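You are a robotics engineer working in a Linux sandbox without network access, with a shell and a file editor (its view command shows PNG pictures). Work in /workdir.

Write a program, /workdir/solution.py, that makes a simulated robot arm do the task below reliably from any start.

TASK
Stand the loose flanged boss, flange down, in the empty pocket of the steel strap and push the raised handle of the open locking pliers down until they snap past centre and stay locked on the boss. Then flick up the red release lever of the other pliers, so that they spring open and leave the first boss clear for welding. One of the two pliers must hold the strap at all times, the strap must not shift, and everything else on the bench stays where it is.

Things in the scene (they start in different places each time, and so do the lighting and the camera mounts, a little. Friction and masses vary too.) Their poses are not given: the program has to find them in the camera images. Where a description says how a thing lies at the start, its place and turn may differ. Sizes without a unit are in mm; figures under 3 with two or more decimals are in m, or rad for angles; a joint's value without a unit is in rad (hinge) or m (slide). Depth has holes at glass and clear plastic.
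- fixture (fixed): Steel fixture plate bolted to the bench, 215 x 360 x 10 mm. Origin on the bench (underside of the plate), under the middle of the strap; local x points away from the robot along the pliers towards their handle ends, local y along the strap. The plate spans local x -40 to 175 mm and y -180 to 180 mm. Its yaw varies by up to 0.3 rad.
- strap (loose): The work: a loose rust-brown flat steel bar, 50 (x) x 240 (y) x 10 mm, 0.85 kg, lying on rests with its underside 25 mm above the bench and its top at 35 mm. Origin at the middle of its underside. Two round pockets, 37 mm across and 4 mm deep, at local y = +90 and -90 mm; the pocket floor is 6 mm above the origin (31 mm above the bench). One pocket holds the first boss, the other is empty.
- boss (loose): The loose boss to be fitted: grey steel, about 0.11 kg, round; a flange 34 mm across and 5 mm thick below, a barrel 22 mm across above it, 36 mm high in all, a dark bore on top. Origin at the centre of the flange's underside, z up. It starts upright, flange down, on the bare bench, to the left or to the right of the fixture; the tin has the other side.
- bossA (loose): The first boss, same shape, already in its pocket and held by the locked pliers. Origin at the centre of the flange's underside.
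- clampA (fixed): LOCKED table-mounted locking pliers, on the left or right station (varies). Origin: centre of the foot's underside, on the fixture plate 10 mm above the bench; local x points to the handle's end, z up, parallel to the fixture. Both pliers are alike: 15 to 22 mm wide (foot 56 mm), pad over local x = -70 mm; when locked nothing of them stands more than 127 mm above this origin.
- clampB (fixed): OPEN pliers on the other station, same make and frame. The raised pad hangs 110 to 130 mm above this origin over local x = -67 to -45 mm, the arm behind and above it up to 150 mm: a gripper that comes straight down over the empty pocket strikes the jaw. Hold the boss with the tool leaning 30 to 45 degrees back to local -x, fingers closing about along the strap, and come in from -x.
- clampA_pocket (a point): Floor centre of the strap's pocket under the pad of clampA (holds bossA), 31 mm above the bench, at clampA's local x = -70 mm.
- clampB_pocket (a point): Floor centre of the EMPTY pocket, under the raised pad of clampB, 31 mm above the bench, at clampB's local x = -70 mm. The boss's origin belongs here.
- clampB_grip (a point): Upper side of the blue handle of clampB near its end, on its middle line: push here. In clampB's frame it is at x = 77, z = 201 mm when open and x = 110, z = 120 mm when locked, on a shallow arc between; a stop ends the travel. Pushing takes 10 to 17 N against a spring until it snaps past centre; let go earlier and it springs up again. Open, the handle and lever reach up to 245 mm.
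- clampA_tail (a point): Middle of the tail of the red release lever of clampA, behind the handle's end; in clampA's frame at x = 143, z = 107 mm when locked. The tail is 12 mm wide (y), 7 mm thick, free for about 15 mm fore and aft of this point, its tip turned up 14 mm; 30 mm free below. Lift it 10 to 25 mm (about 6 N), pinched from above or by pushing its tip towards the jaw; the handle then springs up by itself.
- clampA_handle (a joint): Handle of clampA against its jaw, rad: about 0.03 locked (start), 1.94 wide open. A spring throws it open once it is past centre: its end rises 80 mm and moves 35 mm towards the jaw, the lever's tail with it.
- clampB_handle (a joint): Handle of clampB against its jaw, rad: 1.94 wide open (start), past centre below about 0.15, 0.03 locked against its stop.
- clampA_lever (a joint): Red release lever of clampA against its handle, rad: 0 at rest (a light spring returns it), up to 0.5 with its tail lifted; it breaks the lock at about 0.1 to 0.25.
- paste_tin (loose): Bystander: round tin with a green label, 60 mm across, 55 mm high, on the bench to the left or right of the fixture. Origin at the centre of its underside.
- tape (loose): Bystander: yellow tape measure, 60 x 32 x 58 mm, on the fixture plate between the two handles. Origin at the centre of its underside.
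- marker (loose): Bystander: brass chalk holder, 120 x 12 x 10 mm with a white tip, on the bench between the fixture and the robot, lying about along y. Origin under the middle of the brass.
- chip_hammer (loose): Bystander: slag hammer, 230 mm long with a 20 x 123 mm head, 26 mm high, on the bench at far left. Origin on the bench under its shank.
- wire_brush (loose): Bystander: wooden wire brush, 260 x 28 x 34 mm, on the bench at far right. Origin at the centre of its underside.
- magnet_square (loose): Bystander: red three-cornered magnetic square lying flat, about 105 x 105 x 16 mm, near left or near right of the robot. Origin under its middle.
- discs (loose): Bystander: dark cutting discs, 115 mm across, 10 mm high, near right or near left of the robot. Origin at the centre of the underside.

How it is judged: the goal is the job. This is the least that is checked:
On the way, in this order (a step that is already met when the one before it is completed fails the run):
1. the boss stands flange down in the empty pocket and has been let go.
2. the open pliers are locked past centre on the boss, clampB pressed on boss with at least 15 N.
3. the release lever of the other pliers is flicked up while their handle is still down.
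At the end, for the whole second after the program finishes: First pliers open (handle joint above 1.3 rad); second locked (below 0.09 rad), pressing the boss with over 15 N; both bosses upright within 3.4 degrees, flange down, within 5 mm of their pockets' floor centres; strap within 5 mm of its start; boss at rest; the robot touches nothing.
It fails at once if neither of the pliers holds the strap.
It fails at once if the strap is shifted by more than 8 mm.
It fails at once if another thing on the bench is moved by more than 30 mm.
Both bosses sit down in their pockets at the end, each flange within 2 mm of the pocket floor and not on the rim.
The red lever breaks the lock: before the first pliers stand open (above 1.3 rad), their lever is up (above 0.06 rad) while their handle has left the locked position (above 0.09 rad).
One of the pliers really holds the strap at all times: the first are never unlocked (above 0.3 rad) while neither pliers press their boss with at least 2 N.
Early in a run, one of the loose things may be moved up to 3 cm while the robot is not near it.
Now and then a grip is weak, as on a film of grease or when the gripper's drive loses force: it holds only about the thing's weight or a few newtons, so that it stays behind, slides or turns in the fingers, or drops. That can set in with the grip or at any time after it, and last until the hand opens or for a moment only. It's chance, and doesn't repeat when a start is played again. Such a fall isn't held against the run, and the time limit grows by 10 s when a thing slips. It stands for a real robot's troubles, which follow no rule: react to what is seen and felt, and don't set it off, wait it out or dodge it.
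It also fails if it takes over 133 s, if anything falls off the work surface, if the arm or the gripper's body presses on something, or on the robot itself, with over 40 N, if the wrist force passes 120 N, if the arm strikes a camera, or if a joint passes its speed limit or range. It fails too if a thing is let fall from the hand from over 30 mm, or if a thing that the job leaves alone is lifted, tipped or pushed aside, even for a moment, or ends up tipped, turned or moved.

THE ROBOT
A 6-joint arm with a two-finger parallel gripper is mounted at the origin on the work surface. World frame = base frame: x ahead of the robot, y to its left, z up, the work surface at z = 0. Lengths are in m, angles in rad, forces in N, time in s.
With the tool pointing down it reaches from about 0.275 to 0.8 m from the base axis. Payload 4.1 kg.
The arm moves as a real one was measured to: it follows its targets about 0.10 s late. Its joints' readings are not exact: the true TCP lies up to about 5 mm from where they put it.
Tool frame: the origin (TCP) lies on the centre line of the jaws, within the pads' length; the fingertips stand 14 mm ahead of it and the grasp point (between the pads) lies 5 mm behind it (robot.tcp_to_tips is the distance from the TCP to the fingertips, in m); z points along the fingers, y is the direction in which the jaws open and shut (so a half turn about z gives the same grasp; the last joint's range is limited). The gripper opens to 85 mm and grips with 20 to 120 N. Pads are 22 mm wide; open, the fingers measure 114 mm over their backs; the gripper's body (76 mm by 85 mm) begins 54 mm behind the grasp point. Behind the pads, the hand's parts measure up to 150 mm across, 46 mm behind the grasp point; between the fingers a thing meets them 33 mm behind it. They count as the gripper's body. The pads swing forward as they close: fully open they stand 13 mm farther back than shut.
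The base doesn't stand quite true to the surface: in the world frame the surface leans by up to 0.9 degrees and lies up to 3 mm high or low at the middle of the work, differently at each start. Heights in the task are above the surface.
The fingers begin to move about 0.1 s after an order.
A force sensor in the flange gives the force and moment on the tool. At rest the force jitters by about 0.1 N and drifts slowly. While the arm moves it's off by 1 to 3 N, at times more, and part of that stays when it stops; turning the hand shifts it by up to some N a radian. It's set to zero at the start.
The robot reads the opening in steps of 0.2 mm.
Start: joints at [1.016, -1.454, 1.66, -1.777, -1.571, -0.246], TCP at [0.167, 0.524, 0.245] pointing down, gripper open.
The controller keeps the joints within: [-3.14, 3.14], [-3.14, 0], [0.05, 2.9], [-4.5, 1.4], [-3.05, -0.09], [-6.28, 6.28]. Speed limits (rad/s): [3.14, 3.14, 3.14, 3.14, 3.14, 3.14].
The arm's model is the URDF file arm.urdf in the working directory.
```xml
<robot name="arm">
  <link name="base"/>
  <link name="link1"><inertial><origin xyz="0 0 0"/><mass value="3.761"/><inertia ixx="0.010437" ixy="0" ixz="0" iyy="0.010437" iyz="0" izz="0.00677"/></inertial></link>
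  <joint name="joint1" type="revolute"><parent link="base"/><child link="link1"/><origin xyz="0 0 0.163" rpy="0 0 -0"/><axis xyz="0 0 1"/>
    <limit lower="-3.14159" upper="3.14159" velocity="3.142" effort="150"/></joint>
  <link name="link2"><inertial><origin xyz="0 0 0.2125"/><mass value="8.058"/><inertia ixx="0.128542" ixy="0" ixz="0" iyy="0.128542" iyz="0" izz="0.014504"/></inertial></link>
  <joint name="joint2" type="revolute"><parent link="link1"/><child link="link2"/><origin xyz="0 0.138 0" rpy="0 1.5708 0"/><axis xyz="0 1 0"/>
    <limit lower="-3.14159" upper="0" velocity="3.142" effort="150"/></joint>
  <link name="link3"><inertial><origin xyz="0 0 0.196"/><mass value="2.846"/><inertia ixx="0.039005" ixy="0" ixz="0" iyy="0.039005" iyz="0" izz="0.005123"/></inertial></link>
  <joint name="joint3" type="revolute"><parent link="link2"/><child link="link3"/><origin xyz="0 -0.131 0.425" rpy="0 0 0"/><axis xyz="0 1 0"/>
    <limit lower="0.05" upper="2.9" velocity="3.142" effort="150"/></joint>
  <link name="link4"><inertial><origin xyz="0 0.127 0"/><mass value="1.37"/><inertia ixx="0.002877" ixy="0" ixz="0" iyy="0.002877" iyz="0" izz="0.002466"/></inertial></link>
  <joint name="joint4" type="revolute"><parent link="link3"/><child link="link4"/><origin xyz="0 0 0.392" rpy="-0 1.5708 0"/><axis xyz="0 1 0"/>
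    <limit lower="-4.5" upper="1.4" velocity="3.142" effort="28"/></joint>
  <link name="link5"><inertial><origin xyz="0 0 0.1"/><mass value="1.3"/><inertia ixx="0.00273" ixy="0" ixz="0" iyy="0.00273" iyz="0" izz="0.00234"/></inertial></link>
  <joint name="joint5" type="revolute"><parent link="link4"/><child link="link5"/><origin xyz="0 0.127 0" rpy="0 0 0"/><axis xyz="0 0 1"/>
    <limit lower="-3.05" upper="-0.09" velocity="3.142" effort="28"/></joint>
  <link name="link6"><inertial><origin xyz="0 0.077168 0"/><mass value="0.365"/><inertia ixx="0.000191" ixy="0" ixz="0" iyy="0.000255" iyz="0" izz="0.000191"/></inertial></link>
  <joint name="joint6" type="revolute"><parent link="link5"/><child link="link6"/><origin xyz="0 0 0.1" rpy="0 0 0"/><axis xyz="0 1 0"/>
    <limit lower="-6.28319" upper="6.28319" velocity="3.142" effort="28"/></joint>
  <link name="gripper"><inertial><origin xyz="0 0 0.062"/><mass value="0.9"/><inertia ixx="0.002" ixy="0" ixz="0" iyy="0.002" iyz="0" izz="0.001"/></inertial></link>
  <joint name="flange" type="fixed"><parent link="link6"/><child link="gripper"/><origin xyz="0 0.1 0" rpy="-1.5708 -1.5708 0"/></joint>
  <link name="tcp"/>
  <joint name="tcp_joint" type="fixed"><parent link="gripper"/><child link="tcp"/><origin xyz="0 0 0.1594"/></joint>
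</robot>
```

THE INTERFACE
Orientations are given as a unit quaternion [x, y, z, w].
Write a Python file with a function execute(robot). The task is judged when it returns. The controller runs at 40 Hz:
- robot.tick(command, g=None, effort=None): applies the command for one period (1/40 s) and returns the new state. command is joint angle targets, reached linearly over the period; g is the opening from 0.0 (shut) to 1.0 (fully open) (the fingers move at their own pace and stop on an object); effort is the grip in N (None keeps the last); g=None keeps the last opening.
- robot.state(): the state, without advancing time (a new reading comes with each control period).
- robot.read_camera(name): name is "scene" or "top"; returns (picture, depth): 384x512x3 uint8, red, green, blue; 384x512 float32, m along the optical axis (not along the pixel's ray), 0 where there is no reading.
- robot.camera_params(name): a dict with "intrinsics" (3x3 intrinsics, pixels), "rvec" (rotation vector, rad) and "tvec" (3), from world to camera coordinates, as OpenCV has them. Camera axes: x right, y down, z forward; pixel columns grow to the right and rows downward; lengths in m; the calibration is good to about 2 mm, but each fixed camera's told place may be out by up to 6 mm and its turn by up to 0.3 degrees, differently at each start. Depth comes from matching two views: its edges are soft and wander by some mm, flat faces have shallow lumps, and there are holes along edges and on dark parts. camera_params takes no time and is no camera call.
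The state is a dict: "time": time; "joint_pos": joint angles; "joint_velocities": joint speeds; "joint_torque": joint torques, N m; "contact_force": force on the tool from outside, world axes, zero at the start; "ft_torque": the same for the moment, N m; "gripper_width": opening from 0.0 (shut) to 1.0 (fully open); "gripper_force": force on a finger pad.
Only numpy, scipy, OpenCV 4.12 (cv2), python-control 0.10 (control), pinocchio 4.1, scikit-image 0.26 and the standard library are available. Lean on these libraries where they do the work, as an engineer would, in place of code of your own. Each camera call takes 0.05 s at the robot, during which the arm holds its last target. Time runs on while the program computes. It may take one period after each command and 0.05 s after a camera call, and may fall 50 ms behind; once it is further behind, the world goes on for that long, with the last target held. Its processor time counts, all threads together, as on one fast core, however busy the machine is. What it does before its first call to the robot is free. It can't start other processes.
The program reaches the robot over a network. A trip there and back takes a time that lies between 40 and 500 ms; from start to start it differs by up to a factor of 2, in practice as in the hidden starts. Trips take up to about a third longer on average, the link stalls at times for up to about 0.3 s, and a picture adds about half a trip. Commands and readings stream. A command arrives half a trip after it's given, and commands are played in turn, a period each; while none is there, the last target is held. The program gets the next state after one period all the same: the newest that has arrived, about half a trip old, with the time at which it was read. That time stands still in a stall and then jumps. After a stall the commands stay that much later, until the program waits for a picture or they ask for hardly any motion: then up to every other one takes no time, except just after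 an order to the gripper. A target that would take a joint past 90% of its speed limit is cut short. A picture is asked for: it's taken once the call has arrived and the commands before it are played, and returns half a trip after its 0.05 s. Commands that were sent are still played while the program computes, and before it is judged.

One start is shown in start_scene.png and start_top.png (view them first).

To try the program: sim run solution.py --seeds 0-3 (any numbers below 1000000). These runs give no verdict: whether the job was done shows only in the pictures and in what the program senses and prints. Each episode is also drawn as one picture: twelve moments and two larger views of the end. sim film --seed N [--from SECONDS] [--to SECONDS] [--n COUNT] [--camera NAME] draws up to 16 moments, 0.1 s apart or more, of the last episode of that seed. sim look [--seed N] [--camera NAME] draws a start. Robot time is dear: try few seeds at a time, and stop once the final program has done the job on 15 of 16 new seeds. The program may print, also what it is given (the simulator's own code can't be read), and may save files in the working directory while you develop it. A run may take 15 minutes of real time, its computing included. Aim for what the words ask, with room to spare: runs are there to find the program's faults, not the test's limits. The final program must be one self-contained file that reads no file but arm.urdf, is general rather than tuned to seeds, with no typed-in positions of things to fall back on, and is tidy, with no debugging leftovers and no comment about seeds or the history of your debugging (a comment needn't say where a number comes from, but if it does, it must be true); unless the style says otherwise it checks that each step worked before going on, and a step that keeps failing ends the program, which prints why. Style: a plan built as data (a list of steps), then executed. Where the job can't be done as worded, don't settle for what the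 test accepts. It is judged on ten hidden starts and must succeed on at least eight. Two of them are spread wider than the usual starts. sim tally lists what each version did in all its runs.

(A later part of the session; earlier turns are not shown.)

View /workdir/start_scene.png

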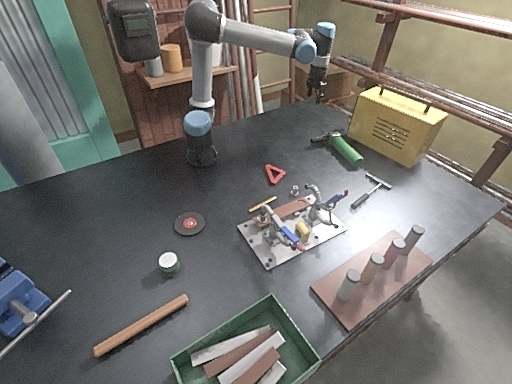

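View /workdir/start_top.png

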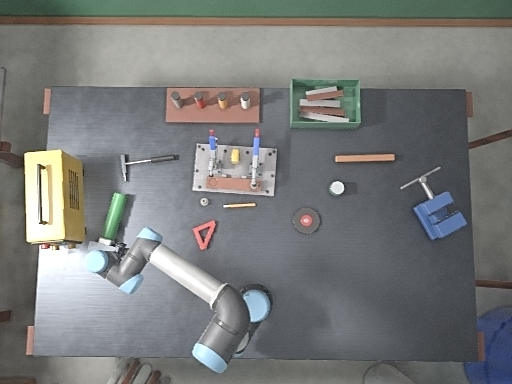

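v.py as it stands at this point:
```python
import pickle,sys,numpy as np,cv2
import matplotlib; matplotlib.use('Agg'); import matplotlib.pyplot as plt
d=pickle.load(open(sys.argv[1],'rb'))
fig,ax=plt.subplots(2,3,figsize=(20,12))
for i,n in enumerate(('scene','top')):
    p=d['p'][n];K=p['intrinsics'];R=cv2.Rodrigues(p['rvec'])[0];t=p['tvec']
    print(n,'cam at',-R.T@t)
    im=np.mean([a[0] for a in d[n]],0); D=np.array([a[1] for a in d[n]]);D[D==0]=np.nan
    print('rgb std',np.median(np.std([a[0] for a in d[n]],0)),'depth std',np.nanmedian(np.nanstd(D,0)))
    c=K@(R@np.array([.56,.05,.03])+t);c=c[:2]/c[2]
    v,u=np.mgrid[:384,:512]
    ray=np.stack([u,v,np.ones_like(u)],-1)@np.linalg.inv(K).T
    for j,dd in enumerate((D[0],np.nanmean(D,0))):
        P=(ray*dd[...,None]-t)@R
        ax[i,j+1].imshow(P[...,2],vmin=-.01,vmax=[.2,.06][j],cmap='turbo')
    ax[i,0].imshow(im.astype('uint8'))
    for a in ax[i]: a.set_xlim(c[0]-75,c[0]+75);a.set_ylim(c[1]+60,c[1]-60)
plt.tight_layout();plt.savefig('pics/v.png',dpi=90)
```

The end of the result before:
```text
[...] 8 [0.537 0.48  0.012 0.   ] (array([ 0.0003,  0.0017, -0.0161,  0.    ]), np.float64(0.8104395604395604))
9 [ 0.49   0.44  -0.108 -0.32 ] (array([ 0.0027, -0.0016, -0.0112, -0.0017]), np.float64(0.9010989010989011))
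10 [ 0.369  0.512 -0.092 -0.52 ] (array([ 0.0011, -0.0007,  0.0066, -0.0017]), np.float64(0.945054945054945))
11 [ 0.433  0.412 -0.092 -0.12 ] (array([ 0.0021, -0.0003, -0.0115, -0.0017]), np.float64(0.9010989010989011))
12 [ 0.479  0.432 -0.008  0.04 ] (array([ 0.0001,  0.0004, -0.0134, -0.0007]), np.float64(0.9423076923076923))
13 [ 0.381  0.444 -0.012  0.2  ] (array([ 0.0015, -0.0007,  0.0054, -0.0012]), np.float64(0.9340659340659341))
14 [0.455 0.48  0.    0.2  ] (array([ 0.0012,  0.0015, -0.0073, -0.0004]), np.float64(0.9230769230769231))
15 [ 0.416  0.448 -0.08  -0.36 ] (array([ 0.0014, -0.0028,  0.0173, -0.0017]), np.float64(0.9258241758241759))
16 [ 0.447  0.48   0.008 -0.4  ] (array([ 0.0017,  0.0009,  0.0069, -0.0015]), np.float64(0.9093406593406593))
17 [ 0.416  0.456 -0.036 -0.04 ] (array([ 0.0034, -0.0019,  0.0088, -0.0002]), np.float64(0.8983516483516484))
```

```bash
cd /workdir; cat > solution.py <<'E'
"""Seat the loose boss, lock the open pliers on it, then release the other pliers.

The cameras place the fixture to about a centimetre, but the pocket leaves only
1.5 mm of play.  So the arm feels for the bolted plate, first with its fingertips
and then with the flange of the boss in its hand.  PLAN, at the end of the file,
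lists the steps.  Positions are in the fixture's frame, in m, unless said otherwise.
"""
from collections import namedtuple
from itertools import product

import cv2
import numpy as np
import pinocchio as pin
from scipy import ndimage, optimize
from scipy.spatial.distance import cdist

X, Y, Z = np.eye(3)
PERIOD = 0.025

# The work.
PLATE_FRONT, PLATE_BACK, PLATE_SIDE, PLATE_TOP = -0.040, 0.175, 0.180, 0.010
STRAP_EDGE, STRAP_END, STRAP_TOP = 0.025, 0.120, 0.035
STATION, POCKET_FLOOR = 0.090, 0.031
FLANGE_RADIUS, FLANGE_HEIGHT, BARREL_RADIUS, BOSS_HEIGHT = 0.017, 0.005, 0.011, 0.036
GRIP_OPEN = np.array([0.147, 0.0, 0.211])
GRIP_LOCKED = np.array([0.180, 0.0, 0.130])
LEVER_TAIL = np.array([0.213, 0.0, 0.117])
LOW_THINGS, TALL_THINGS = 0.016, 0.055

# The hand, and how it is used.
STROKE, TIP, PAD_HALF_WIDTH, PAD_THICKNESS = 0.085, 0.014, 0.011, 0.0075
LEAN = np.radians(42)
AZIMUTHS = np.radians([0, 20, -20, 40, -40, 60, -60, 80, -80])
HOLD_HEIGHT, HOLD_AHEAD = 0.0265, 0.001
CARRY_HEIGHT, GAUGE_HEIGHT = 0.025, 0.005
GRIP_FORCE, GRASP_OPENING = 80.0, 0.048
FAST, CARRY, SLOW = 0.45, 0.18, 0.06


class StepFailed(Exception):
    """A step did not have the effect that it should have."""


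# ---------------------------------------------------------------- geometry

def frame(origin, yaw=0.0, normal=Z):
    z = normal / np.linalg.norm(normal)
    y = np.cross(z, heading(yaw))
    y /= np.linalg.norm(y)
    return pin.SE3(np.c_[np.cross(y, z), y, z], np.array(origin, float))


def heading(yaw):
    return np.array([np.cos(yaw), np.sin(yaw), 0.0])


def yaw_of(rotation):
    return np.arctan2(rotation[1, 0], rotation[0, 0])


def transform(pose, points):
    return np.asarray(points) @ pose.rotation.T + pose.translation


def shifted(pose, offset):
    return pin.SE3(pose.rotation, pose.translation + offset)


def grid(xs, ys, z):
    return np.stack(np.broadcast_arrays(xs[:, None], ys[None, :], z), -1)


def tool_pose(place, azimuth=0.0, lean=0.0, point=TIP * Z):
    """The pose that puts `point` of the tool at `place`, the fingers leaning towards `azimuth`."""
    rotation = pin.rpy.rpyToMatrix(np.pi, -lean, float(azimuth))
    return pin.SE3(rotation, np.asarray(place) - rotation @ point)


def holding_pose(place, azimuth):
    """The tool's pose when it holds an upright boss whose origin is at `place`."""
    return tool_pose(place + HOLD_HEIGHT * Z - HOLD_AHEAD * heading(azimuth), azimuth, LEAN, np.zeros(3))


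def hand_outline(opening):
    """Points on the outside of the hand, in the tool's frame."""
    pad = opening / 2 + PAD_THICKNESS
    sections = [(TIP, 0.011, pad), (0.0, 0.011, pad), (-0.012, 0.011, pad + 0.004), (-0.025, 0.015, pad + 0.018),
                (-0.038, 0.019, pad + 0.030), (-0.051, 0.019, 0.072), (-0.080, 0.019, 0.065)]
    sections += [(z, 0.038, 0.043) for z in np.linspace(-0.059, -0.299, 13)]
    return np.array([(i * x, j * y, z) for z, x, y in sections
                     for i, j in product((-1, 0, 1), (-1, -0.5, 0, 0.5, 1))])


BOSS_IN_HAND = transform(holding_pose(np.zeros(3), 0).inverse(), np.zeros(3))
SHUT_HAND, OPEN_HAND = hand_outline(0.0), hand_outline(GRASP_OPENING)
LADEN_HAND = np.r_[hand_outline(2 * BARREL_RADIUS),
                   transform(holding_pose(np.zeros(3), 0).inverse(),
                             [FLANGE_RADIUS * heading(a) for a in np.arange(12) * np.pi / 6])]


def support_height(points):
    """Height of the bench, the plate or the strap under each point."""
    x, y = points[..., 0], abs(points[..., 1])
    plate = (x > PLATE_FRONT) & (x < PLATE_BACK) & (y < PLATE_SIDE)
    return np.where((abs(x) < STRAP_EDGE) & (y < STRAP_END), STRAP_TOP, plate * PLATE_TOP)


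def fixture_distance(points, open_side):
    """Distance of each point from boxes around the strap, the tape measure and both pliers."""
    a, b = -open_side * STATION, open_side * STATION
    boxes = np.array([  # x from, x to, y of the middle, half width, z from, z to
        (-STRAP_EDGE, 0.040, 0, STRAP_END, 0, STRAP_TOP), (0.075, 0.170, 0, 0.045, 0, 0.070),
        (-0.012, 0.232, a, 0.012, 0, 0.137), (0.040, 0.105, a, 0.028, 0, 0.060),
        (0.045, 0.195, b, 0.012, 0, 0.160), (0.040, 0.105, b, 0.028, 0, 0.060),
        (0.003, 0.050, b, 0.009, 0.120, 0.160), (0.110, 0.195, b, 0.012, 0.120, 0.255)])
    x0, x1, y, half, z0, z1 = boxes.T
    points = points[..., None, :]
    nearest = np.clip(points, np.c_[x0, y - half, z0], np.c_[x1, y + half, z1])
    return np.linalg.norm(points - nearest, axis=-1).min(-1)


# --------------------------------------------------------------------- arm

class Arm:
    """Straight moves and guarded touches, in the frame `work`."""

    # Capsules (joint, from, to, radius) of the parts that can meet when the arm folds up.
    INNER = [(0, (0, 0, 0), (0, 0, 0.06), 0.076), (1, (0, 0, -0.1), (0, 0, 0.02), 0.06),
             (2, (0, -0.1, 0), (0, 0.02, 0), 0.06), (2, (0, 0, 0), (0, 0, 0.2), 0.05)]
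    OUTER = [(3, (0, -0.02, 0.392), (0, 0.12, 0.392), 0.04), (5, (0, 0, -0.02), (0, 0, 0.1), 0.04),
             (6, (0, -0.02, 0), (0, 0.17, 0), 0.043)]
    LOWER = np.array([-3.14, -3.14, 0.05, -4.5, -3.05, -6.28]) + 0.04
    UPPER = np.array([3.14, 0.0, 2.9, 1.4, -0.09, 6.28]) - 0.04
    JOINT_SPEED, SELF_CLEARANCE, KNOCK, TOUCH = 1.4, 0.020, 25.0, 3.5

    def __init__(self, robot):
        self.model = pin.buildModelFromUrdf("arm.urdf")
        self.data = self.model.createData()
        self.tcp = self.model.getFrameId("tcp")
        self.spines = [[(joint, np.linspace(a, b, 8)) for joint, a, b, _ in part] for part in (self.INNER, self.OUTER)]
        self.radii = np.add.outer(*[np.repeat([c[3] for c in part], 8) for part in (self.INNER, self.OUTER)])
        self.robot = robot
        self.state = robot.state()
        self.target = np.array(self.state["joint_pos"])
        self.work = pin.SE3.Identity()
        self.laden = False

    @property
    def pose(self):
        return self.forward(self.target)

    @property
    def measured(self):
        return self.forward(np.asarray(self.state["joint_pos"]))

    @property
    def force(self):
        return self.work.rotation.T @ self.state["contact_force"]

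    @property
    def opening(self):
        return self.state["gripper_width"] * STROKE

    def forward(self, q):
        pin.framesForwardKinematics(self.model, self.data, q)
        return self.work.actInv(self.data.oMf[self.tcp])

    def inverse(self, pose, q):
        """Joint angles for the pose, found from q; None if it is out of reach."""
        goal = self.work * pose
        for _ in range(40):
            jacobian = pin.computeFrameJacobian(self.model, self.data, q, self.tcp, pin.LOCAL_WORLD_ALIGNED)
            now = pin.updateFramePlacement(self.model, self.data, self.tcp)
            error = np.concatenate([goal.translation - now.translation, pin.log3(goal.rotation @ now.rotation.T)])
            if error @ error < 1e-10:
                return q if np.all((q > self.LOWER) & (q < self.UPPER)) else None
            step = np.linalg.solve(jacobian.T @ jacobian + 1e-6 * np.eye(6), jacobian.T @ error)
            q = q + step * min(1.0, 0.3 / abs(step).max())
        return None

    def clear_of_itself(self, q):
        pin.forwardKinematics(self.model, self.data, q)
        inner, outer = [np.concatenate([transform(self.data.oMi[j], s) for j, s in part]) for part in self.spines]
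        return (cdist(inner, outer) - self.radii).min() > self.SELF_CLEARANCE

    def can_follow(self, poses):
        q = self.target
        for pose in poses:
            q = self.inverse(pose, q)
            if q is None or not self.clear_of_itself(q):
                return False
        return True

    @staticmethod
    def line(start, end, spacing):
        shift, turn = end.translation - start.translation, pin.log3(end.rotation @ start.rotation.T)
        count = 2 + int(max(np.linalg.norm(shift), 0.15 * np.linalg.norm(turn)) / spacing)
        return [pin.SE3(pin.exp3(s * turn) @ start.rotation, start.translation + s * shift)
                for s in np.linspace(0, 1, count)]

    def trajectory(self, poses, speed):
        """Smoothed joint targets, one for each period, along straight lines through the poses."""
        joints, times, last = [self.target], [0.0], self.pose
        for end in poses:
            for pose in self.line(last, end, 0.008)[1:]:
                q = self.inverse(pose, joints[-1])
                if q is None:
                    raise StepFailed("the move leaves the arm's reach")
                times.append(times[-1] + max(np.linalg.norm(pose.translation - last.translation) / speed,
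                                             abs(q - joints[-1]).max() / self.JOINT_SPEED, 1e-6))
                joints.append(q)
                last = pose
        ticks = np.arange(0, times[-1] + PERIOD, PERIOD)
        window = np.hanning(int(8 + 32 * speed))[1:-1]
        steps = [np.convolve(np.diff(np.interp(ticks, times, q)), window / window.sum()) for q in np.transpose(joints)]
        return self.target + np.cumsum(steps, axis=1).T

    def tick(self, target=None, **grip):
        if target is not None:
            self.target = target
        self.state = self.robot.tick(self.target, **grip)
        if self.laden and abs(self.opening - 2 * BARREL_RADIUS) > 0.004:
            self.laden = False
            raise StepFailed("the boss has slipped from the fingers")

    def move(self, *poses, speed=FAST, limit=KNOCK):
        """Move through the poses; go back a little and fail if the force changes by over `limit`."""
        rest, path = self.force, self.trajectory(poses, speed)
        for i, q in enumerate(path):
            self.tick(q)
            if np.linalg.norm(self.force - rest) > limit:
                reached = np.linalg.norm(path[:i + 1] - self.state["joint_pos"], axis=1).argmin()
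                self.move(self.forward(path[max(reached - 6, 0)]), speed=CARRY, limit=np.inf)
                self.settle()
                raise StepFailed("the hand met something on its way")

    def shift(self, offset, speed=CARRY, limit=np.inf):
        self.move(shifted(self.pose, offset), speed=speed, limit=limit)

    def settle(self):
        """Wait until the readings show the arm at rest on its target."""
        for _ in range(60):
            self.tick()
            if abs(self.state["joint_pos"] - self.target).max() < 0.0015 \
                    and np.abs(self.state["joint_velocities"]).max() < 0.012:
                return

    def grip(self, opening, effort=GRIP_FORCE, wait=True):
        """Order an opening and, if asked, wait until the fingers have stopped."""
        self.laden = False
        self.tick(g=opening / STROKE, effort=effort)
        first, last, since = self.opening, self.opening, self.state["time"]
        for _ in range(120 if wait else 0):
            self.tick()
            if abs(self.opening - last) > 0.0003:
                last, since = self.opening, self.state["time"]
            if abs(self.opening - opening) < 0.001 or self.state["time"] - since > (0.2 if last != first else 1.2):
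                return

    def touch(self, direction, distance, speed):
        """Creep until something pushes back, then ease off.  Returns the pose at first contact, or None."""
        self.settle()
        travel, load, read_at = [], [], None
        path = self.trajectory([shifted(self.pose, distance * direction)], speed)
        end = self.forward(path[-1]).translation @ direction
        for q in [*path, *[path[-1]] * 40]:
            self.tick(q)
            if self.state["time"] == read_at:
                continue
            read_at = self.state["time"]
            travel.append(self.measured.translation @ direction)
            load.append(-self.force @ direction)
            rise = np.array(load) - np.median(load[-40:])
            if rise[-1] > self.TOUCH:
                free = np.flatnonzero(rise < 1.0)[-1]
                onset = np.interp(1.0, rise[free:free + 2], travel[free:free + 2])
                contact = shifted(self.measured, (onset - travel[-1]) * direction)
                self.shift((onset - 0.001 - self.pose.translation @ direction) * direction, SLOW)
                return contact
            if travel[-1] > end - 0.0001:
                break
        return None


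# ------------------------------------------------------------------ vision

def brightness(rgb):
    return np.log(np.maximum(rgb.mean(-1), 5))


def tint(rgb, channel):
    """How far one colour channel stands out from the stronger of the other two."""
    return (rgb[..., channel] - np.delete(rgb, channel, -1).max(-1)) / (rgb.sum(-1) + 30)


class Camera:
    """A fixed camera; `view` takes points from the world, and once it is found the fixture, to the camera."""

    def __init__(self, robot, name):
        self.robot, self.name = robot, name
        told = robot.camera_params(name)
        self.intrinsics = np.array(told["intrinsics"])
        self.told = pin.SE3(pin.exp3(np.array(told["rvec"], float)), np.array(told["tvec"], float))
        self.view = self.told
        self.rgb = self.depth = None

    def shoot(self):
        rgb, depth = self.robot.read_camera(self.name)
        self.rgb, self.depth = rgb.astype(np.float32), np.where(depth > 0, depth, np.nan)

    def pixels(self, points):
        image = transform(self.view, points) @ self.intrinsics.T
        return (image[..., :2] / image[..., 2:]).astype(np.float32)

    def colours(self, points):
        return cv2.remap(self.rgb, self.pixels(points), None, cv2.INTER_CUBIC, borderMode=cv2.BORDER_REPLICATE)

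    def cloud(self, steepest=None):
        """Points seen in depth; `steepest` (m per pixel) leaves out those smeared over an edge."""
        valid = np.isfinite(self.depth)
        if steepest:
            valid &= np.hypot(*np.gradient(self.depth)) < steepest
        v, u = np.nonzero(valid)
        rays = np.c_[u, v, np.ones(len(u))] @ np.linalg.inv(self.intrinsics).T
        return transform(self.view.inverse(), rays * self.depth[v, u, None])

    def level(self):
        """Lay the plane z = 0 on the bench within the arm's reach."""
        points = self.cloud()
        reach = np.hypot(points[:, 0], points[:, 1])
        points = points[(points[:, 0] > 0.1) & (reach < 0.85) & (abs(points[:, 2]) < 0.04)][::7]
        design = np.c_[points[:, :2], np.ones(len(points))]
        a, b, c = robust_fit(design, points[:, 2], 0.003).x
        self.view = self.view * frame(c * Z, normal=np.array([-a, -b, 1]))

    def match_fixture(self):
        """Search the picture for a bright plate with a rust-brown strap on it."""
        cell, half = 0.006, 44
        bench = grid(np.arange(0.0, 1.05, cell), np.arange(-0.65, 0.65, cell), 0.02)
        picture = self.colours(bench)
        light, rust = brightness(picture), 5 * np.clip(tint(picture, 0), 0, 0.12)
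        span = np.arange(-half, half + 1) * cell
        matches = []
        for yaw in np.arange(-0.9, 0.91, 0.05):
            height = support_height(transform(frame(np.zeros(3), -yaw), grid(span, span, 0.0)))
            score = 0
            for feature, top in ((light, PLATE_TOP), (rust, STRAP_TOP)):
                shape = (height >= top).astype(np.float32)
                shape -= cv2.GaussianBlur(shape, (0, 0), 3)
                score = score + cv2.matchTemplate(feature, shape / abs(shape).sum(), cv2.TM_CCORR)
            _, best, _, (j, i) = cv2.minMaxLoc(score)
            matches.append((best, *bench[i + half, j + half, :2], yaw))
        _, x, y, yaw = max(matches)
        self.view = self.view * frame([x, y, 0], yaw)

    def fit_plate_edges(self, reach):
        """Refine the fixture's place on the plate's outline.  Returns the share of the outline that fits."""
        edges = [((x, y, PLATE_TOP), np.sign(x) * X)
                 for x in (PLATE_FRONT, PLATE_BACK) for y in np.linspace(-0.95, 0.95, 110) * PLATE_SIDE]
        edges += [((x, side * PLATE_SIDE, PLATE_TOP), side * Y)
                  for side in (-1, 1) for x in np.linspace(PLATE_FRONT + 0.008, PLATE_BACK - 0.008, 66)]
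        points, normals = map(np.array, zip(*edges))
        across = np.arange(-reach, reach, 0.00025)
        profiles = self.colours(points[:, None] + normals[:, None] * across[:, None]).mean(-1)
        offsets = across[ndimage.gaussian_filter1d(profiles, 6, axis=1, order=1).argmin(1)]
        fit = robust_fit(np.c_[normals[:, :2], np.cross(points, normals)[:, 2], np.ones(len(points))], offsets, 0.001)
        self.view = self.view * frame([*fit.x[:2], 0], fit.x[2])
        return np.mean(abs(fit.fun) < 0.002)

    def fit_relief(self):
        """Refine the fixture's place on the heights of the plate and the strap."""
        points = self.cloud()
        points = points[(abs(points[:, 0] - 0.07) < 0.16) & (abs(points[:, 1]) < 0.23) & (abs(points[:, 2]) < 0.042)]
        span = np.arange(-0.3, 0.3, 0.001)
        relief = cv2.GaussianBlur(support_height(grid(span, span, 0.0)), (0, 0), 4)
        i, j = np.rint((points[:, :2] - span[0]) * 1000).astype(int).T

        def misfit(shift):
            return np.minimum((relief[i - shift[0], j - shift[1]] - points[:, 2]) ** 2, 0.008 ** 2).sum()

        x, y = min(product(range(-30, 31, 3), repeat=2), key=misfit)
        x, y = min(product(range(x - 2, x + 3), range(y - 2, y + 3)), key=misfit)
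        self.view = self.view * frame([x / 1000, y / 1000, 0])

    def work_in_world(self):
        return self.told.actInv(self.view)


def robust_fit(design, values, scale):
    return optimize.least_squares(lambda c: design @ c - values, np.zeros(design.shape[1]),
                                  lambda c: design.copy(), loss="cauchy", f_scale=scale)


class BenchMap:
    """What lies around the fixture, as seen from above."""

    CELL = 0.003
    CELLS = grid(np.arange(-0.36, 0.42, CELL), np.arange(-0.69, 0.69, CELL), 0.015)

    def __init__(self, top, scene):
        self.picture = top.colours(self.CELLS)
        self.off_plate = ~ndimage.binary_dilation(support_height(self.CELLS) > 0, iterations=3)
        bench = cv2.medianBlur(self.picture.clip(0, 255).astype(np.uint8), 61).astype(np.float32)
        ratio = np.log(np.maximum(self.picture, 5) / np.maximum(bench, 5))
        ratio = cv2.GaussianBlur(ratio, (0, 0), 0.8)
        stands_out = (ratio.mean(-1) > 0.25) | (np.ptp(ratio, axis=-1) > 0.25)
        points = scene.cloud(steepest=0.009)
        points = points[(points[:, 2] > 0.007) & (points[:, 2] < 0.075)]
        self.height = np.zeros(stands_out.shape)
        np.maximum.at(self.height, self.index(points), points[:, 2])
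        self.height = ndimage.grey_opening(ndimage.grey_closing(self.height, 3), 3)
        things = (stands_out | (self.height > 0)) & self.off_plate
        tall = (self.height > LOW_THINGS + 0.008) & self.off_plate
        tall |= things & ndimage.binary_dilation(tall, iterations=4)
        self.things, self.tall = things, tall
        self.distances = []
        self.ignore(None)

    def index(self, points):
        cells = np.rint((points[..., :2] - self.CELLS[0, 0, :2]) / self.CELL).astype(int)
        return tuple(np.moveaxis(np.clip(cells, 0, np.array(self.CELLS.shape[:2]) - 1), -1, 0))

    def ignore(self, boss):
        """Work out the distances to all things but the boss at the given place."""
        keep = True if boss is None else np.linalg.norm((self.CELLS - boss)[..., :2], axis=-1) > 0.032
        self.distances = [(height, ndimage.distance_transform_edt(~(mask & keep)) * self.CELL)
                          for height, mask in ((LOW_THINGS, self.things), (TALL_THINGS, self.tall))]

    def room(self, points):
        """The least sideways distance from the points to a thing that is high enough to meet them."""
        return min(distance[self.index(points[points[:, 2] < height + 0.005])].min(initial=1.0)
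                   for height, distance in self.distances)

    def find_boss(self):
        """The boss is the one grey spot of its size that is brighter than everything around it."""
        light = cv2.GaussianBlur(brightness(self.picture), (0, 0), 1.0)
        radius = np.hypot(*np.mgrid[-10:11, -10:11]) * self.CELL
        disc = (radius < FLANGE_RADIUS - 0.002).astype(np.float32)
        inside = cv2.filter2D(self.picture, -1, disc / disc.sum())
        around = cv2.dilate(light, (abs(radius - 0.026) < 0.002).astype(np.uint8))
        score = cv2.filter2D(light, -1, disc / disc.sum()) - around - np.ptp(inside, axis=-1) / inside.mean(-1)
        i, j = np.unravel_index(np.where(self.off_plate, score, -1)[10:-10, 10:-10].argmax(),
                                np.subtract(score.shape, 20))
        patch = light[i:i + 21, j:j + 21]
        weight = np.clip(patch - np.median(patch[radius > 0.024]) - 0.08, 0, 0.2) * (radius < 0.025)
        centre = np.average(self.CELLS[i:i + 21, j:j + 21].reshape(-1, 3), axis=0, weights=weight.ravel() + 1e-9)
        return centre * [1, 1, 0], score[i + 10, j + 10]


def handle_is_up(scene, side):
    """Whether the pliers on that side reach higher than locked ones do."""
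    x, y, z = scene.cloud().T
    return np.count_nonzero((x > 0) & (x < 0.2) & (abs(y - side * STATION) < 0.025) & (z > 0.148) & (z < 0.26)) >= 10


# --------------------------------------------------------------- the steps

Probe = namedtuple("Probe", "start direction edge cost")


class Job:
    """What is known so far, and the steps that add to it."""

    def __init__(self, robot):
        self.arm = Arm(robot)
        self.top, self.scene = Camera(robot, "top"), Camera(robot, "scene")
        self.bench = None
        self.side = None      # +1 if the open pliers are on the left, -1 if on the right
        self.boss = None      # where the loose boss was last seen
        self.azimuth = None   # of the hand while it gauges and seats the boss
        self.probes = None    # touches of the flange on the plate's edges
        self.error = None     # where the arm believes the held boss to be, less where it is

    @property
    def pocket(self):
        return np.array([0, self.side * STATION, POCKET_FLOOR])

    # Finding ways and places with room for the hand.

    def is_free(self, poses, outline, margin=0.005):
        points = np.concatenate([transform(pose, outline) for pose in poses])
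        return (self.bench.room(points) > margin and fixture_distance(points, self.side).min() > margin
                and self.arm.can_follow(poses))

    def best_probe(self, axis, pose_at, outline, standoff, wanted_room):
        """The touch on an edge of the plate, along x (axis 0) or y (axis 1), that has room and is near the pocket."""
        if axis == 0:
            edges = [(np.array([PLATE_FRONT, y, 0]), X) for y in np.linspace(-0.155, 0.155, 21)]
        else:
            edges = [(np.array([x, side * PLATE_SIDE, 0]), -side * Y)
                     for side in (-1, 1) for x in np.linspace(PLATE_FRONT + 0.02, PLATE_BACK - 0.025, 12)]
        probes = []
        for edge, direction in edges:
            start = pose_at(edge - standoff * direction + GAUGE_HEIGHT * Z)
            room = self.bench.room(transform(start, outline))
            cost = np.linalg.norm(edge - self.pocket) + 15 * max(wanted_room - room, 0)
            if room > 0.005:
                probes.append(Probe(start, direction, edge, cost))
        for probe in sorted(probes, key=lambda probe: probe.cost):
            if self.is_free([shifted(probe.start, 0.02 * Z), probe.start], outline):
                return probe
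        return None

    def carry_route(self, start, end):
        """A low way for the held boss around the front of the fixture, as poses; None if there is none."""
        ends = [transform(pose, BOSS_IN_HAND) for pose in (start, end)]
        height = max(ends[0][2], ends[1][2])
        start, end = [shifted(pose, (height - place[2]) * Z) for pose, place in zip((start, end), ends)]
        routes = [[start, end]]
        for azimuth in sorted(AZIMUTHS, key=lambda a: abs(a - yaw_of(end.rotation))):
            lane = -0.052 - 0.045 * np.sin(azimuth) ** 4
            for width in (0.17, 0.30):
                a, b = [holding_pose(np.array([lane, np.clip(p[1], -width, width), height]), azimuth) for p in ends]
                routes += [[start, a, end], [start, b, end], [start, a, b, end]]
        known = {}

        def leg_is_free(a, b):
            if (id(a), id(b)) not in known:
                known[id(a), id(b)] = self.is_free(self.arm.line(a, b, 0.02), LADEN_HAND)
            return known[id(a), id(b)]

        return next((route for route in routes if all(map(leg_is_free, route, route[1:]))), None)

    def carry(self, end):
        route = self.carry_route(self.arm.pose, end)
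        if route is None:
            raise StepFailed("there is no free way for the boss")
        for pose in [*route, end]:
            if not pose.isApprox(self.arm.pose, 1e-4):
                self.arm.move(pose, speed=CARRY)

    def travel(self, end):
        """Take the empty hand to a pose, over whatever is in the way."""
        start = self.arm.pose
        for height in np.arange(0.06, 0.40, 0.04):
            a, b = [shifted(pose, max(height - pose.translation[2], 0) * Z) for pose in (start, end)]
            if self.is_free(self.arm.line(a, b, 0.025), OPEN_HAND, margin=0.025):
                self.arm.move(a, b, end)
                return
        raise StepFailed("there is no free way for the hand")

    def stand_aside(self):
        """Take the arm out of both cameras' view of the work, to the side that it is on."""
        side = np.sign((self.arm.work * self.arm.pose).translation[1])
        self.travel(self.arm.work.actInv(tool_pose(0.42 * heading(side * 1.1) + 0.16 * Z, side * 0.5)))
        self.arm.settle()

    def look(self):
        self.top.shoot()
        self.scene.shoot()

    def feel(self, start, direction, distance, speed, point, what):
        """Touch something from `start`; returns where `point` of the tool then is."""
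        self.arm.move(start, speed=SLOW, limit=10.0)
        contact = self.arm.touch(direction, distance, speed)
        if contact is None:
            raise StepFailed(f"{what} was not felt where it should be")
        return transform(contact, point)

    # The steps of the plan.

    def find_fixture(self):
        self.look()
        for camera in (self.top, self.scene):
            camera.view = camera.told
            camera.level()
        self.top.match_fixture()
        self.top.fit_plate_edges(0.014)
        if self.top.fit_plate_edges(0.006) < 0.55:
            raise StepFailed("the plate's outline is not to be seen")
        above = self.top.work_in_world()
        self.scene.view = self.scene.view * frame(above.translation * [1, 1, 0], yaw_of(above.rotation))
        self.scene.fit_relief()
        self.arm.work = pin.SE3.Interpolate(above, self.scene.work_in_world(), 0.6)
        raised = [side for side in (-1, 1) if handle_is_up(self.scene, side)]
        if len(raised) != 1:
            raise StepFailed(f"{len(raised)} pliers seem to be open")
        self.side = raised[0]
        self.bench = BenchMap(self.top, self.scene)

    def touch_plate(self):
        """Correct the fixture's frame by touching the plate's top, side and front with the fingertips."""
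        arm, doubt = self.arm, 0.014
        arm.grip(0.0, wait=False)
        start = tool_pose([0.010, self.side * 0.152, PLATE_TOP + doubt])
        self.travel(shifted(start, 0.03 * Z))
        top = self.feel(start, -Z, 2 * doubt, 0.008, TIP * Z, "the plate's top")
        arm.work = arm.work * frame((top[2] - PLATE_TOP) * Z)
        arm.shift(0.035 * Z)
        for axis, size in ((1, PAD_THICKNESS), (0, PAD_HALF_WIDTH)):
            probe = self.best_probe(axis, tool_pose, SHUT_HAND, size + doubt, 0.035)
            if probe is None:
                raise StepFailed("there is no room for the fingers beside the plate")
            arm.move(shifted(probe.start, 0.04 * Z))
            felt = self.feel(probe.start, probe.direction, 2 * doubt, 0.008, TIP * Z, "the plate's edge")
            arm.work = arm.work * frame(((felt - probe.edge) @ probe.direction + size) * probe.direction)
            arm.shift(0.04 * Z - 0.004 * probe.direction)

    def find_boss(self):
        self.arm.grip(GRASP_OPENING, wait=False)
        self.stand_aside()
        self.look()
        self.bench = BenchMap(self.top, self.scene)
        self.boss, score = self.bench.find_boss()
        print("boss", self.boss, score)
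        if score < 0.05:
            raise StepFailed("the boss is not to be seen")
        self.bench.ignore(self.boss)

    def choose_approach(self):
        """Choose the hand's azimuth at the pocket, and where the flange is to touch the plate."""
        options = []
        for azimuth in AZIMUTHS:
            penalty = 0.08 * abs(azimuth)
            if options and min(options)[0] < penalty + 0.15:
                break
            seated = holding_pose(self.pocket + 0.012 * Z, azimuth)
            if not self.arm.can_follow([seated, shifted(seated, -0.04 * heading(azimuth))]):
                continue
            probes = [self.best_probe(axis, lambda place: holding_pose(place, azimuth), LADEN_HAND,
                                      FLANGE_RADIUS + 0.006, 0.015) for axis in (1, 0)]
            if all(probes):
                options.append((penalty + sum(probe.cost for probe in probes), azimuth, probes))
        if not options:
            raise StepFailed("there is no room to bring the boss to the plate and the pocket")
        _, self.azimuth, self.probes = min(options)
        print("azimuth", np.degrees(self.azimuth), [p.edge for p in self.probes])

    def pick_boss(self):
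        arm = self.arm
        goal = shifted(self.probes[0].start, (CARRY_HEIGHT - GAUGE_HEIGHT) * Z)
        for azimuth in sorted(AZIMUTHS, key=lambda a: abs(a - self.azimuth)):
            grasp = holding_pose(self.boss, azimuth)
            above = shifted(grasp, 0.04 * Z - 0.02 * heading(azimuth))
            if self.is_free([above, grasp], OPEN_HAND) and self.carry_route(shifted(grasp, CARRY_HEIGHT * Z), goal):
                break
        else:
            raise StepFailed("there is no room for the hand around the boss")
        self.travel(above)
        arm.move(grasp, speed=SLOW)
        arm.grip(0.0)
        if abs(arm.opening - 2 * BARREL_RADIUS) > 0.003:
            raise StepFailed(f"the fingers closed to {arm.opening * 1000:.0f} mm, not on the barrel")
        arm.laden = True
        arm.shift(CARRY_HEIGHT * Z, SLOW)

    def gauge_boss(self):
        """Touch the bench and two edges of the plate with the flange, to learn just where it is."""
        arm, doubt, lift = self.arm, 0.006, (CARRY_HEIGHT - GAUGE_HEIGHT) * Z
        self.error = np.zeros(3)
        for probe in self.probes:
            self.carry(shifted(probe.start, lift))
            felt = self.feel(probe.start, probe.direction, 2 * doubt, 0.005, BOSS_IN_HAND, "the plate's edge")
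            self.error += ((felt - probe.edge) @ probe.direction + FLANGE_RADIUS) * probe.direction
            if probe is self.probes[-1]:
                arm.shift(-0.003 * probe.direction)
                arm.settle()
                self.error[2] = self.feel(arm.pose, -Z, 2 * GAUGE_HEIGHT, 0.005, BOSS_IN_HAND, "the bench")[2]
            arm.move(shifted(probe.start, lift), speed=CARRY, limit=np.inf)
            arm.settle()
        print("error", self.error)

    def seat_boss(self):
        """Lower the boss into the pocket; if the flange lands on the rim, try the places around."""
        arm = self.arm
        centre = self.pocket + self.error
        self.carry(holding_pose(centre + 0.014 * Z, self.azimuth))
        for offset in [np.zeros(3)] + [0.002 * heading(a) for a in np.radians([90, 270, 30, 210, 150, 330])]:
            start = holding_pose(centre + offset + 0.007 * Z, self.azimuth)
            height = self.feel(start, -Z, 0.010, 0.005, BOSS_IN_HAND, "the pocket")[2] - centre[2]
            print("seat", offset, height)
            if abs(height) < 0.0018:
                return
            arm.move(start, speed=SLOW, limit=np.inf)
            arm.settle()
        raise StepFailed("the flange does not go down into the pocket")

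    def release_boss(self):
        """Let go, and feel with a fingertip that the boss's top is as low as that of a seated boss."""
        arm = self.arm
        arm.grip(0.040)
        heel = np.array([-PAD_HALF_WIDTH, 0, TIP])
        top = self.pocket + self.error * [1, 1, 0] + BOSS_HEIGHT * Z
        start = tool_pose(top + 0.008 * Z - 0.004 * heading(self.azimuth), self.azimuth, LEAN, heel)
        arm.move(start, speed=SLOW)
        arm.grip(0.0)
        excess = self.feel(start, -Z, 0.012, 0.005, heel, "the boss's top")[2] - top[2]
        print("excess", excess)
        arm.shift(0.015 * Z - 0.035 * heading(self.azimuth))
        if abs(excess) > 0.002:
            raise StepFailed(f"the boss's top is {excess * 1000:.1f} mm off its height")

    def lock_pliers(self):
        """Push the handle along its arc with the front edge of the shut fingertips."""
        arm, toe = self.arm, np.array([PAD_HALF_WIDTH, 0, TIP])
        chord = GRIP_LOCKED - GRIP_OPEN
        bulge = 0.004 * np.cross(chord, Y) / np.linalg.norm(chord)
        arc = [tool_pose(GRIP_OPEN + self.side * STATION * Y + s * chord + 4 * s * (1 - s) * bulge,
                         0.0, np.radians(10), toe) for s in np.linspace(0, 1, 9)]
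        self.travel(shifted(arc[0], 0.015 * Z - 0.015 * X))
        arm.move(*arc[:-1], speed=0.04, limit=50.0)
        arm.move(arc[-1], speed=0.012, limit=50.0)
        arm.settle()
        arm.shift(0.03 * Z, SLOW)

    def check_locked(self):
        self.travel(self.flick_poses()[0])
        self.scene.shoot()
        print("up", handle_is_up(self.scene, self.side))

    def flick_poses(self):
        """From the side, the upper edge of the fingertips goes in under the lever's tail and lifts it."""
        tail, toe = LEVER_TAIL - self.side * STATION * Y, np.array([PAD_HALF_WIDTH, 0, TIP])
        for way, turn in product((-self.side, self.side), (90, 70)):
            under = tool_pose(tail + 0.004 * X + 0.005 * way * Y - 0.011 * Z, way * np.radians(turn), np.radians(55), toe)
            poses = [shifted(under, -0.03 * way * Y), under, shifted(under, 0.036 * Z - 0.004 * X)]
            if self.arm.can_follow(poses):
                return poses
        raise StepFailed("the red lever is out of reach")

    def flick_lever(self):
        arm = self.arm
        beside, under, lifted = self.flick_poses()
        arm.move(under, speed=0.03, limit=12.0)
        arm.move(lifted, speed=0.03)
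        arm.shift(beside.translation - under.translation)
        self.stand_aside()
        self.look()
        print("up", handle_is_up(self.scene, self.side), handle_is_up(self.scene, -self.side))


Step = namedtuple("Step", "name action")
PLAN = [Step(f.__name__, f) for f in (Job.find_fixture, Job.touch_plate, Job.find_boss, Job.choose_approach, Job.pick_boss,
        Job.gauge_boss, Job.seat_boss, Job.release_boss, Job.lock_pliers, Job.check_locked, Job.flick_lever)]


def execute(robot):
    cv2.setNumThreads(1)
    job = Job(robot)
    for step in PLAN:
        try:
            step.action(job)
        except StepFailed as failure:
            print(f"{step.name}: {failure}")
            return
        print(f"{job.arm.state['time']:5.1f} s  {step.name}: done")
E
cat > wrap.py <<'E'

# ---- development wrapper
import pickle as _pk, traceback as _tb
np.set_printoptions(precision=4, suppress=True)
_exec = execute
class _Rec:
    def __init__(s, r): s.r=r; s.log=[]; s.pics=[]; s.ev=[]; s.tcp_to_tips=r.tcp_to_tips
    def state(s): return s.r.state()
    def camera_params(s,n): return s.r.camera_params(n)
    def read_camera(s,n):
        o=s.r.read_camera(n); s.pics.append((n,s.r.state()['time'],o)); return o
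    def tick(s,q,**k):
        st=s.r.tick(q,**k); s.log.append((np.array(q),k,st)); return st
_touch=Arm.touch; _arms=[]
def _t(self,d,dist,speed,*a,**k):
    i=len(self.robot.log); p=self.pose.translation.copy(); c=_touch(self,d,dist,speed,*a,**k)
    self.robot.ev.append((i,len(self.robot.log),self.work.rotation@d))
    print('   touch',d,'none' if c is None else '%.2f of %.1f'%((c.translation-p)@d*1000,dist*1000)); return c
Arm.touch=_t
_init=Arm.__init__
def _i(self,r): _init(self,r); _arms.append(self)
Arm.__init__=_i
def execute(robot):
    r=_Rec(robot)
    try: _exec(r)
    except Exception: print(_tb.format_exc())
    finally:
        p={n:robot.camera_params(n) for n in('scene','top')}; k='%.5f'%p['top']['tvec'][0]; print('key',k)
        _pk.dump(dict(p=p,log=r.log,pics=r.pics,ev=r.ev,work=_arms[-1].work.homogeneous),open('data/run_%s.pkl'%k,'wb'))
E
cat > dev.sh <<'E'
#!/bin/bash
cd /workdir; cat solution.py wrap.py $2 > dev.py; sim run dev.py --seeds $1 | tee out.txt
awk '/^seed/{s=$2; sub(":","",s)} /^ *key/{system("mv data/run_"$2".pkl data/s"s".pkl")}' out.txt; cat out.txt >> all_out.txt
E
chmod +x dev.sh
cat > off.py <<'E'
import pickle,glob,time,numpy as np,solution as S
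import matplotlib; matplotlib.use('Agg'); import matplotlib.pyplot as plt
class Fake:
    def __init__(s,d): s.d=d; s.q=np.array([1.016,-1.454,1.66,-1.777,-1.571,-0.246]); s.t=0
    def state(s): return dict(time=s.t,joint_pos=s.q,joint_velocities=np.zeros(6),contact_force=np.zeros(3),gripper_width=.26)
    def tick(s,q,**k): s.q=q;s.t+=.025; return s.state()
    def camera_params(s,n): return s.d['p'][n]
    def read_camera(s,n): return s.d[n][0]
if __name__=='__main__':
  fig,ax=plt.subplots(2,2,figsize=(20,12))
  for i,f in enumerate(sorted(glob.glob('data/cap*'))):
    j=S.Job(Fake(pickle.load(open(f,'rb'))))
    for st in (j.find_fixture,j.find_boss,j.choose_approach,j.pick_boss):
        t=time.process_time(); st(); print(st.__name__,time.process_time()-t)
    print(j.top.work_in_world().translation,j.scene.work_in_world().translation,j.side)
    ax[0,i].imshow(j.bench.picture.clip(0,255).astype('uint8'),origin='lower');ax[1,i].imshow(j.bench.things*1+j.bench.tall-.5*j.bench.off_plate,origin='lower')
  plt.tight_layout();plt.savefig('pics/v.png',dpi=80)
E
python off.py
```

View /workdir/pics/v.png

```text
find_fixture 2.625504353
boss [-0.23202486  0.42866446  0.        ] 0.2367612
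find_boss 0.8786184300000004
azimuth 0.0 [array([-0.00454545,  0.18      ,  0.        ]), array([-0.04  ,  0.1395,  0.    ])]
choose_approach 0.031019514999999664
pick_boss 0.060339036000000235
[ 0.43487618 -0.11505942 -0.00210791] [ 0.42466173 -0.11634413  0.00537442] 1
find_fixture 1.814004827999999
boss [-0.10774486 -0.41116169  0.        ] 0.27090967
find_boss 0.831961140999999
azimuth 0.0 [array([-0.00454545,  0.18      ,  0.        ]), array([-0.04 ,  0.124,  0.   ])]
choose_approach 0.0229323009999991
pick_boss 0.2617063589999997
[0.44789374 0.15845639 0.0020371 ] [ 0.45552766  0.14541081 -0.00085491] 1
```

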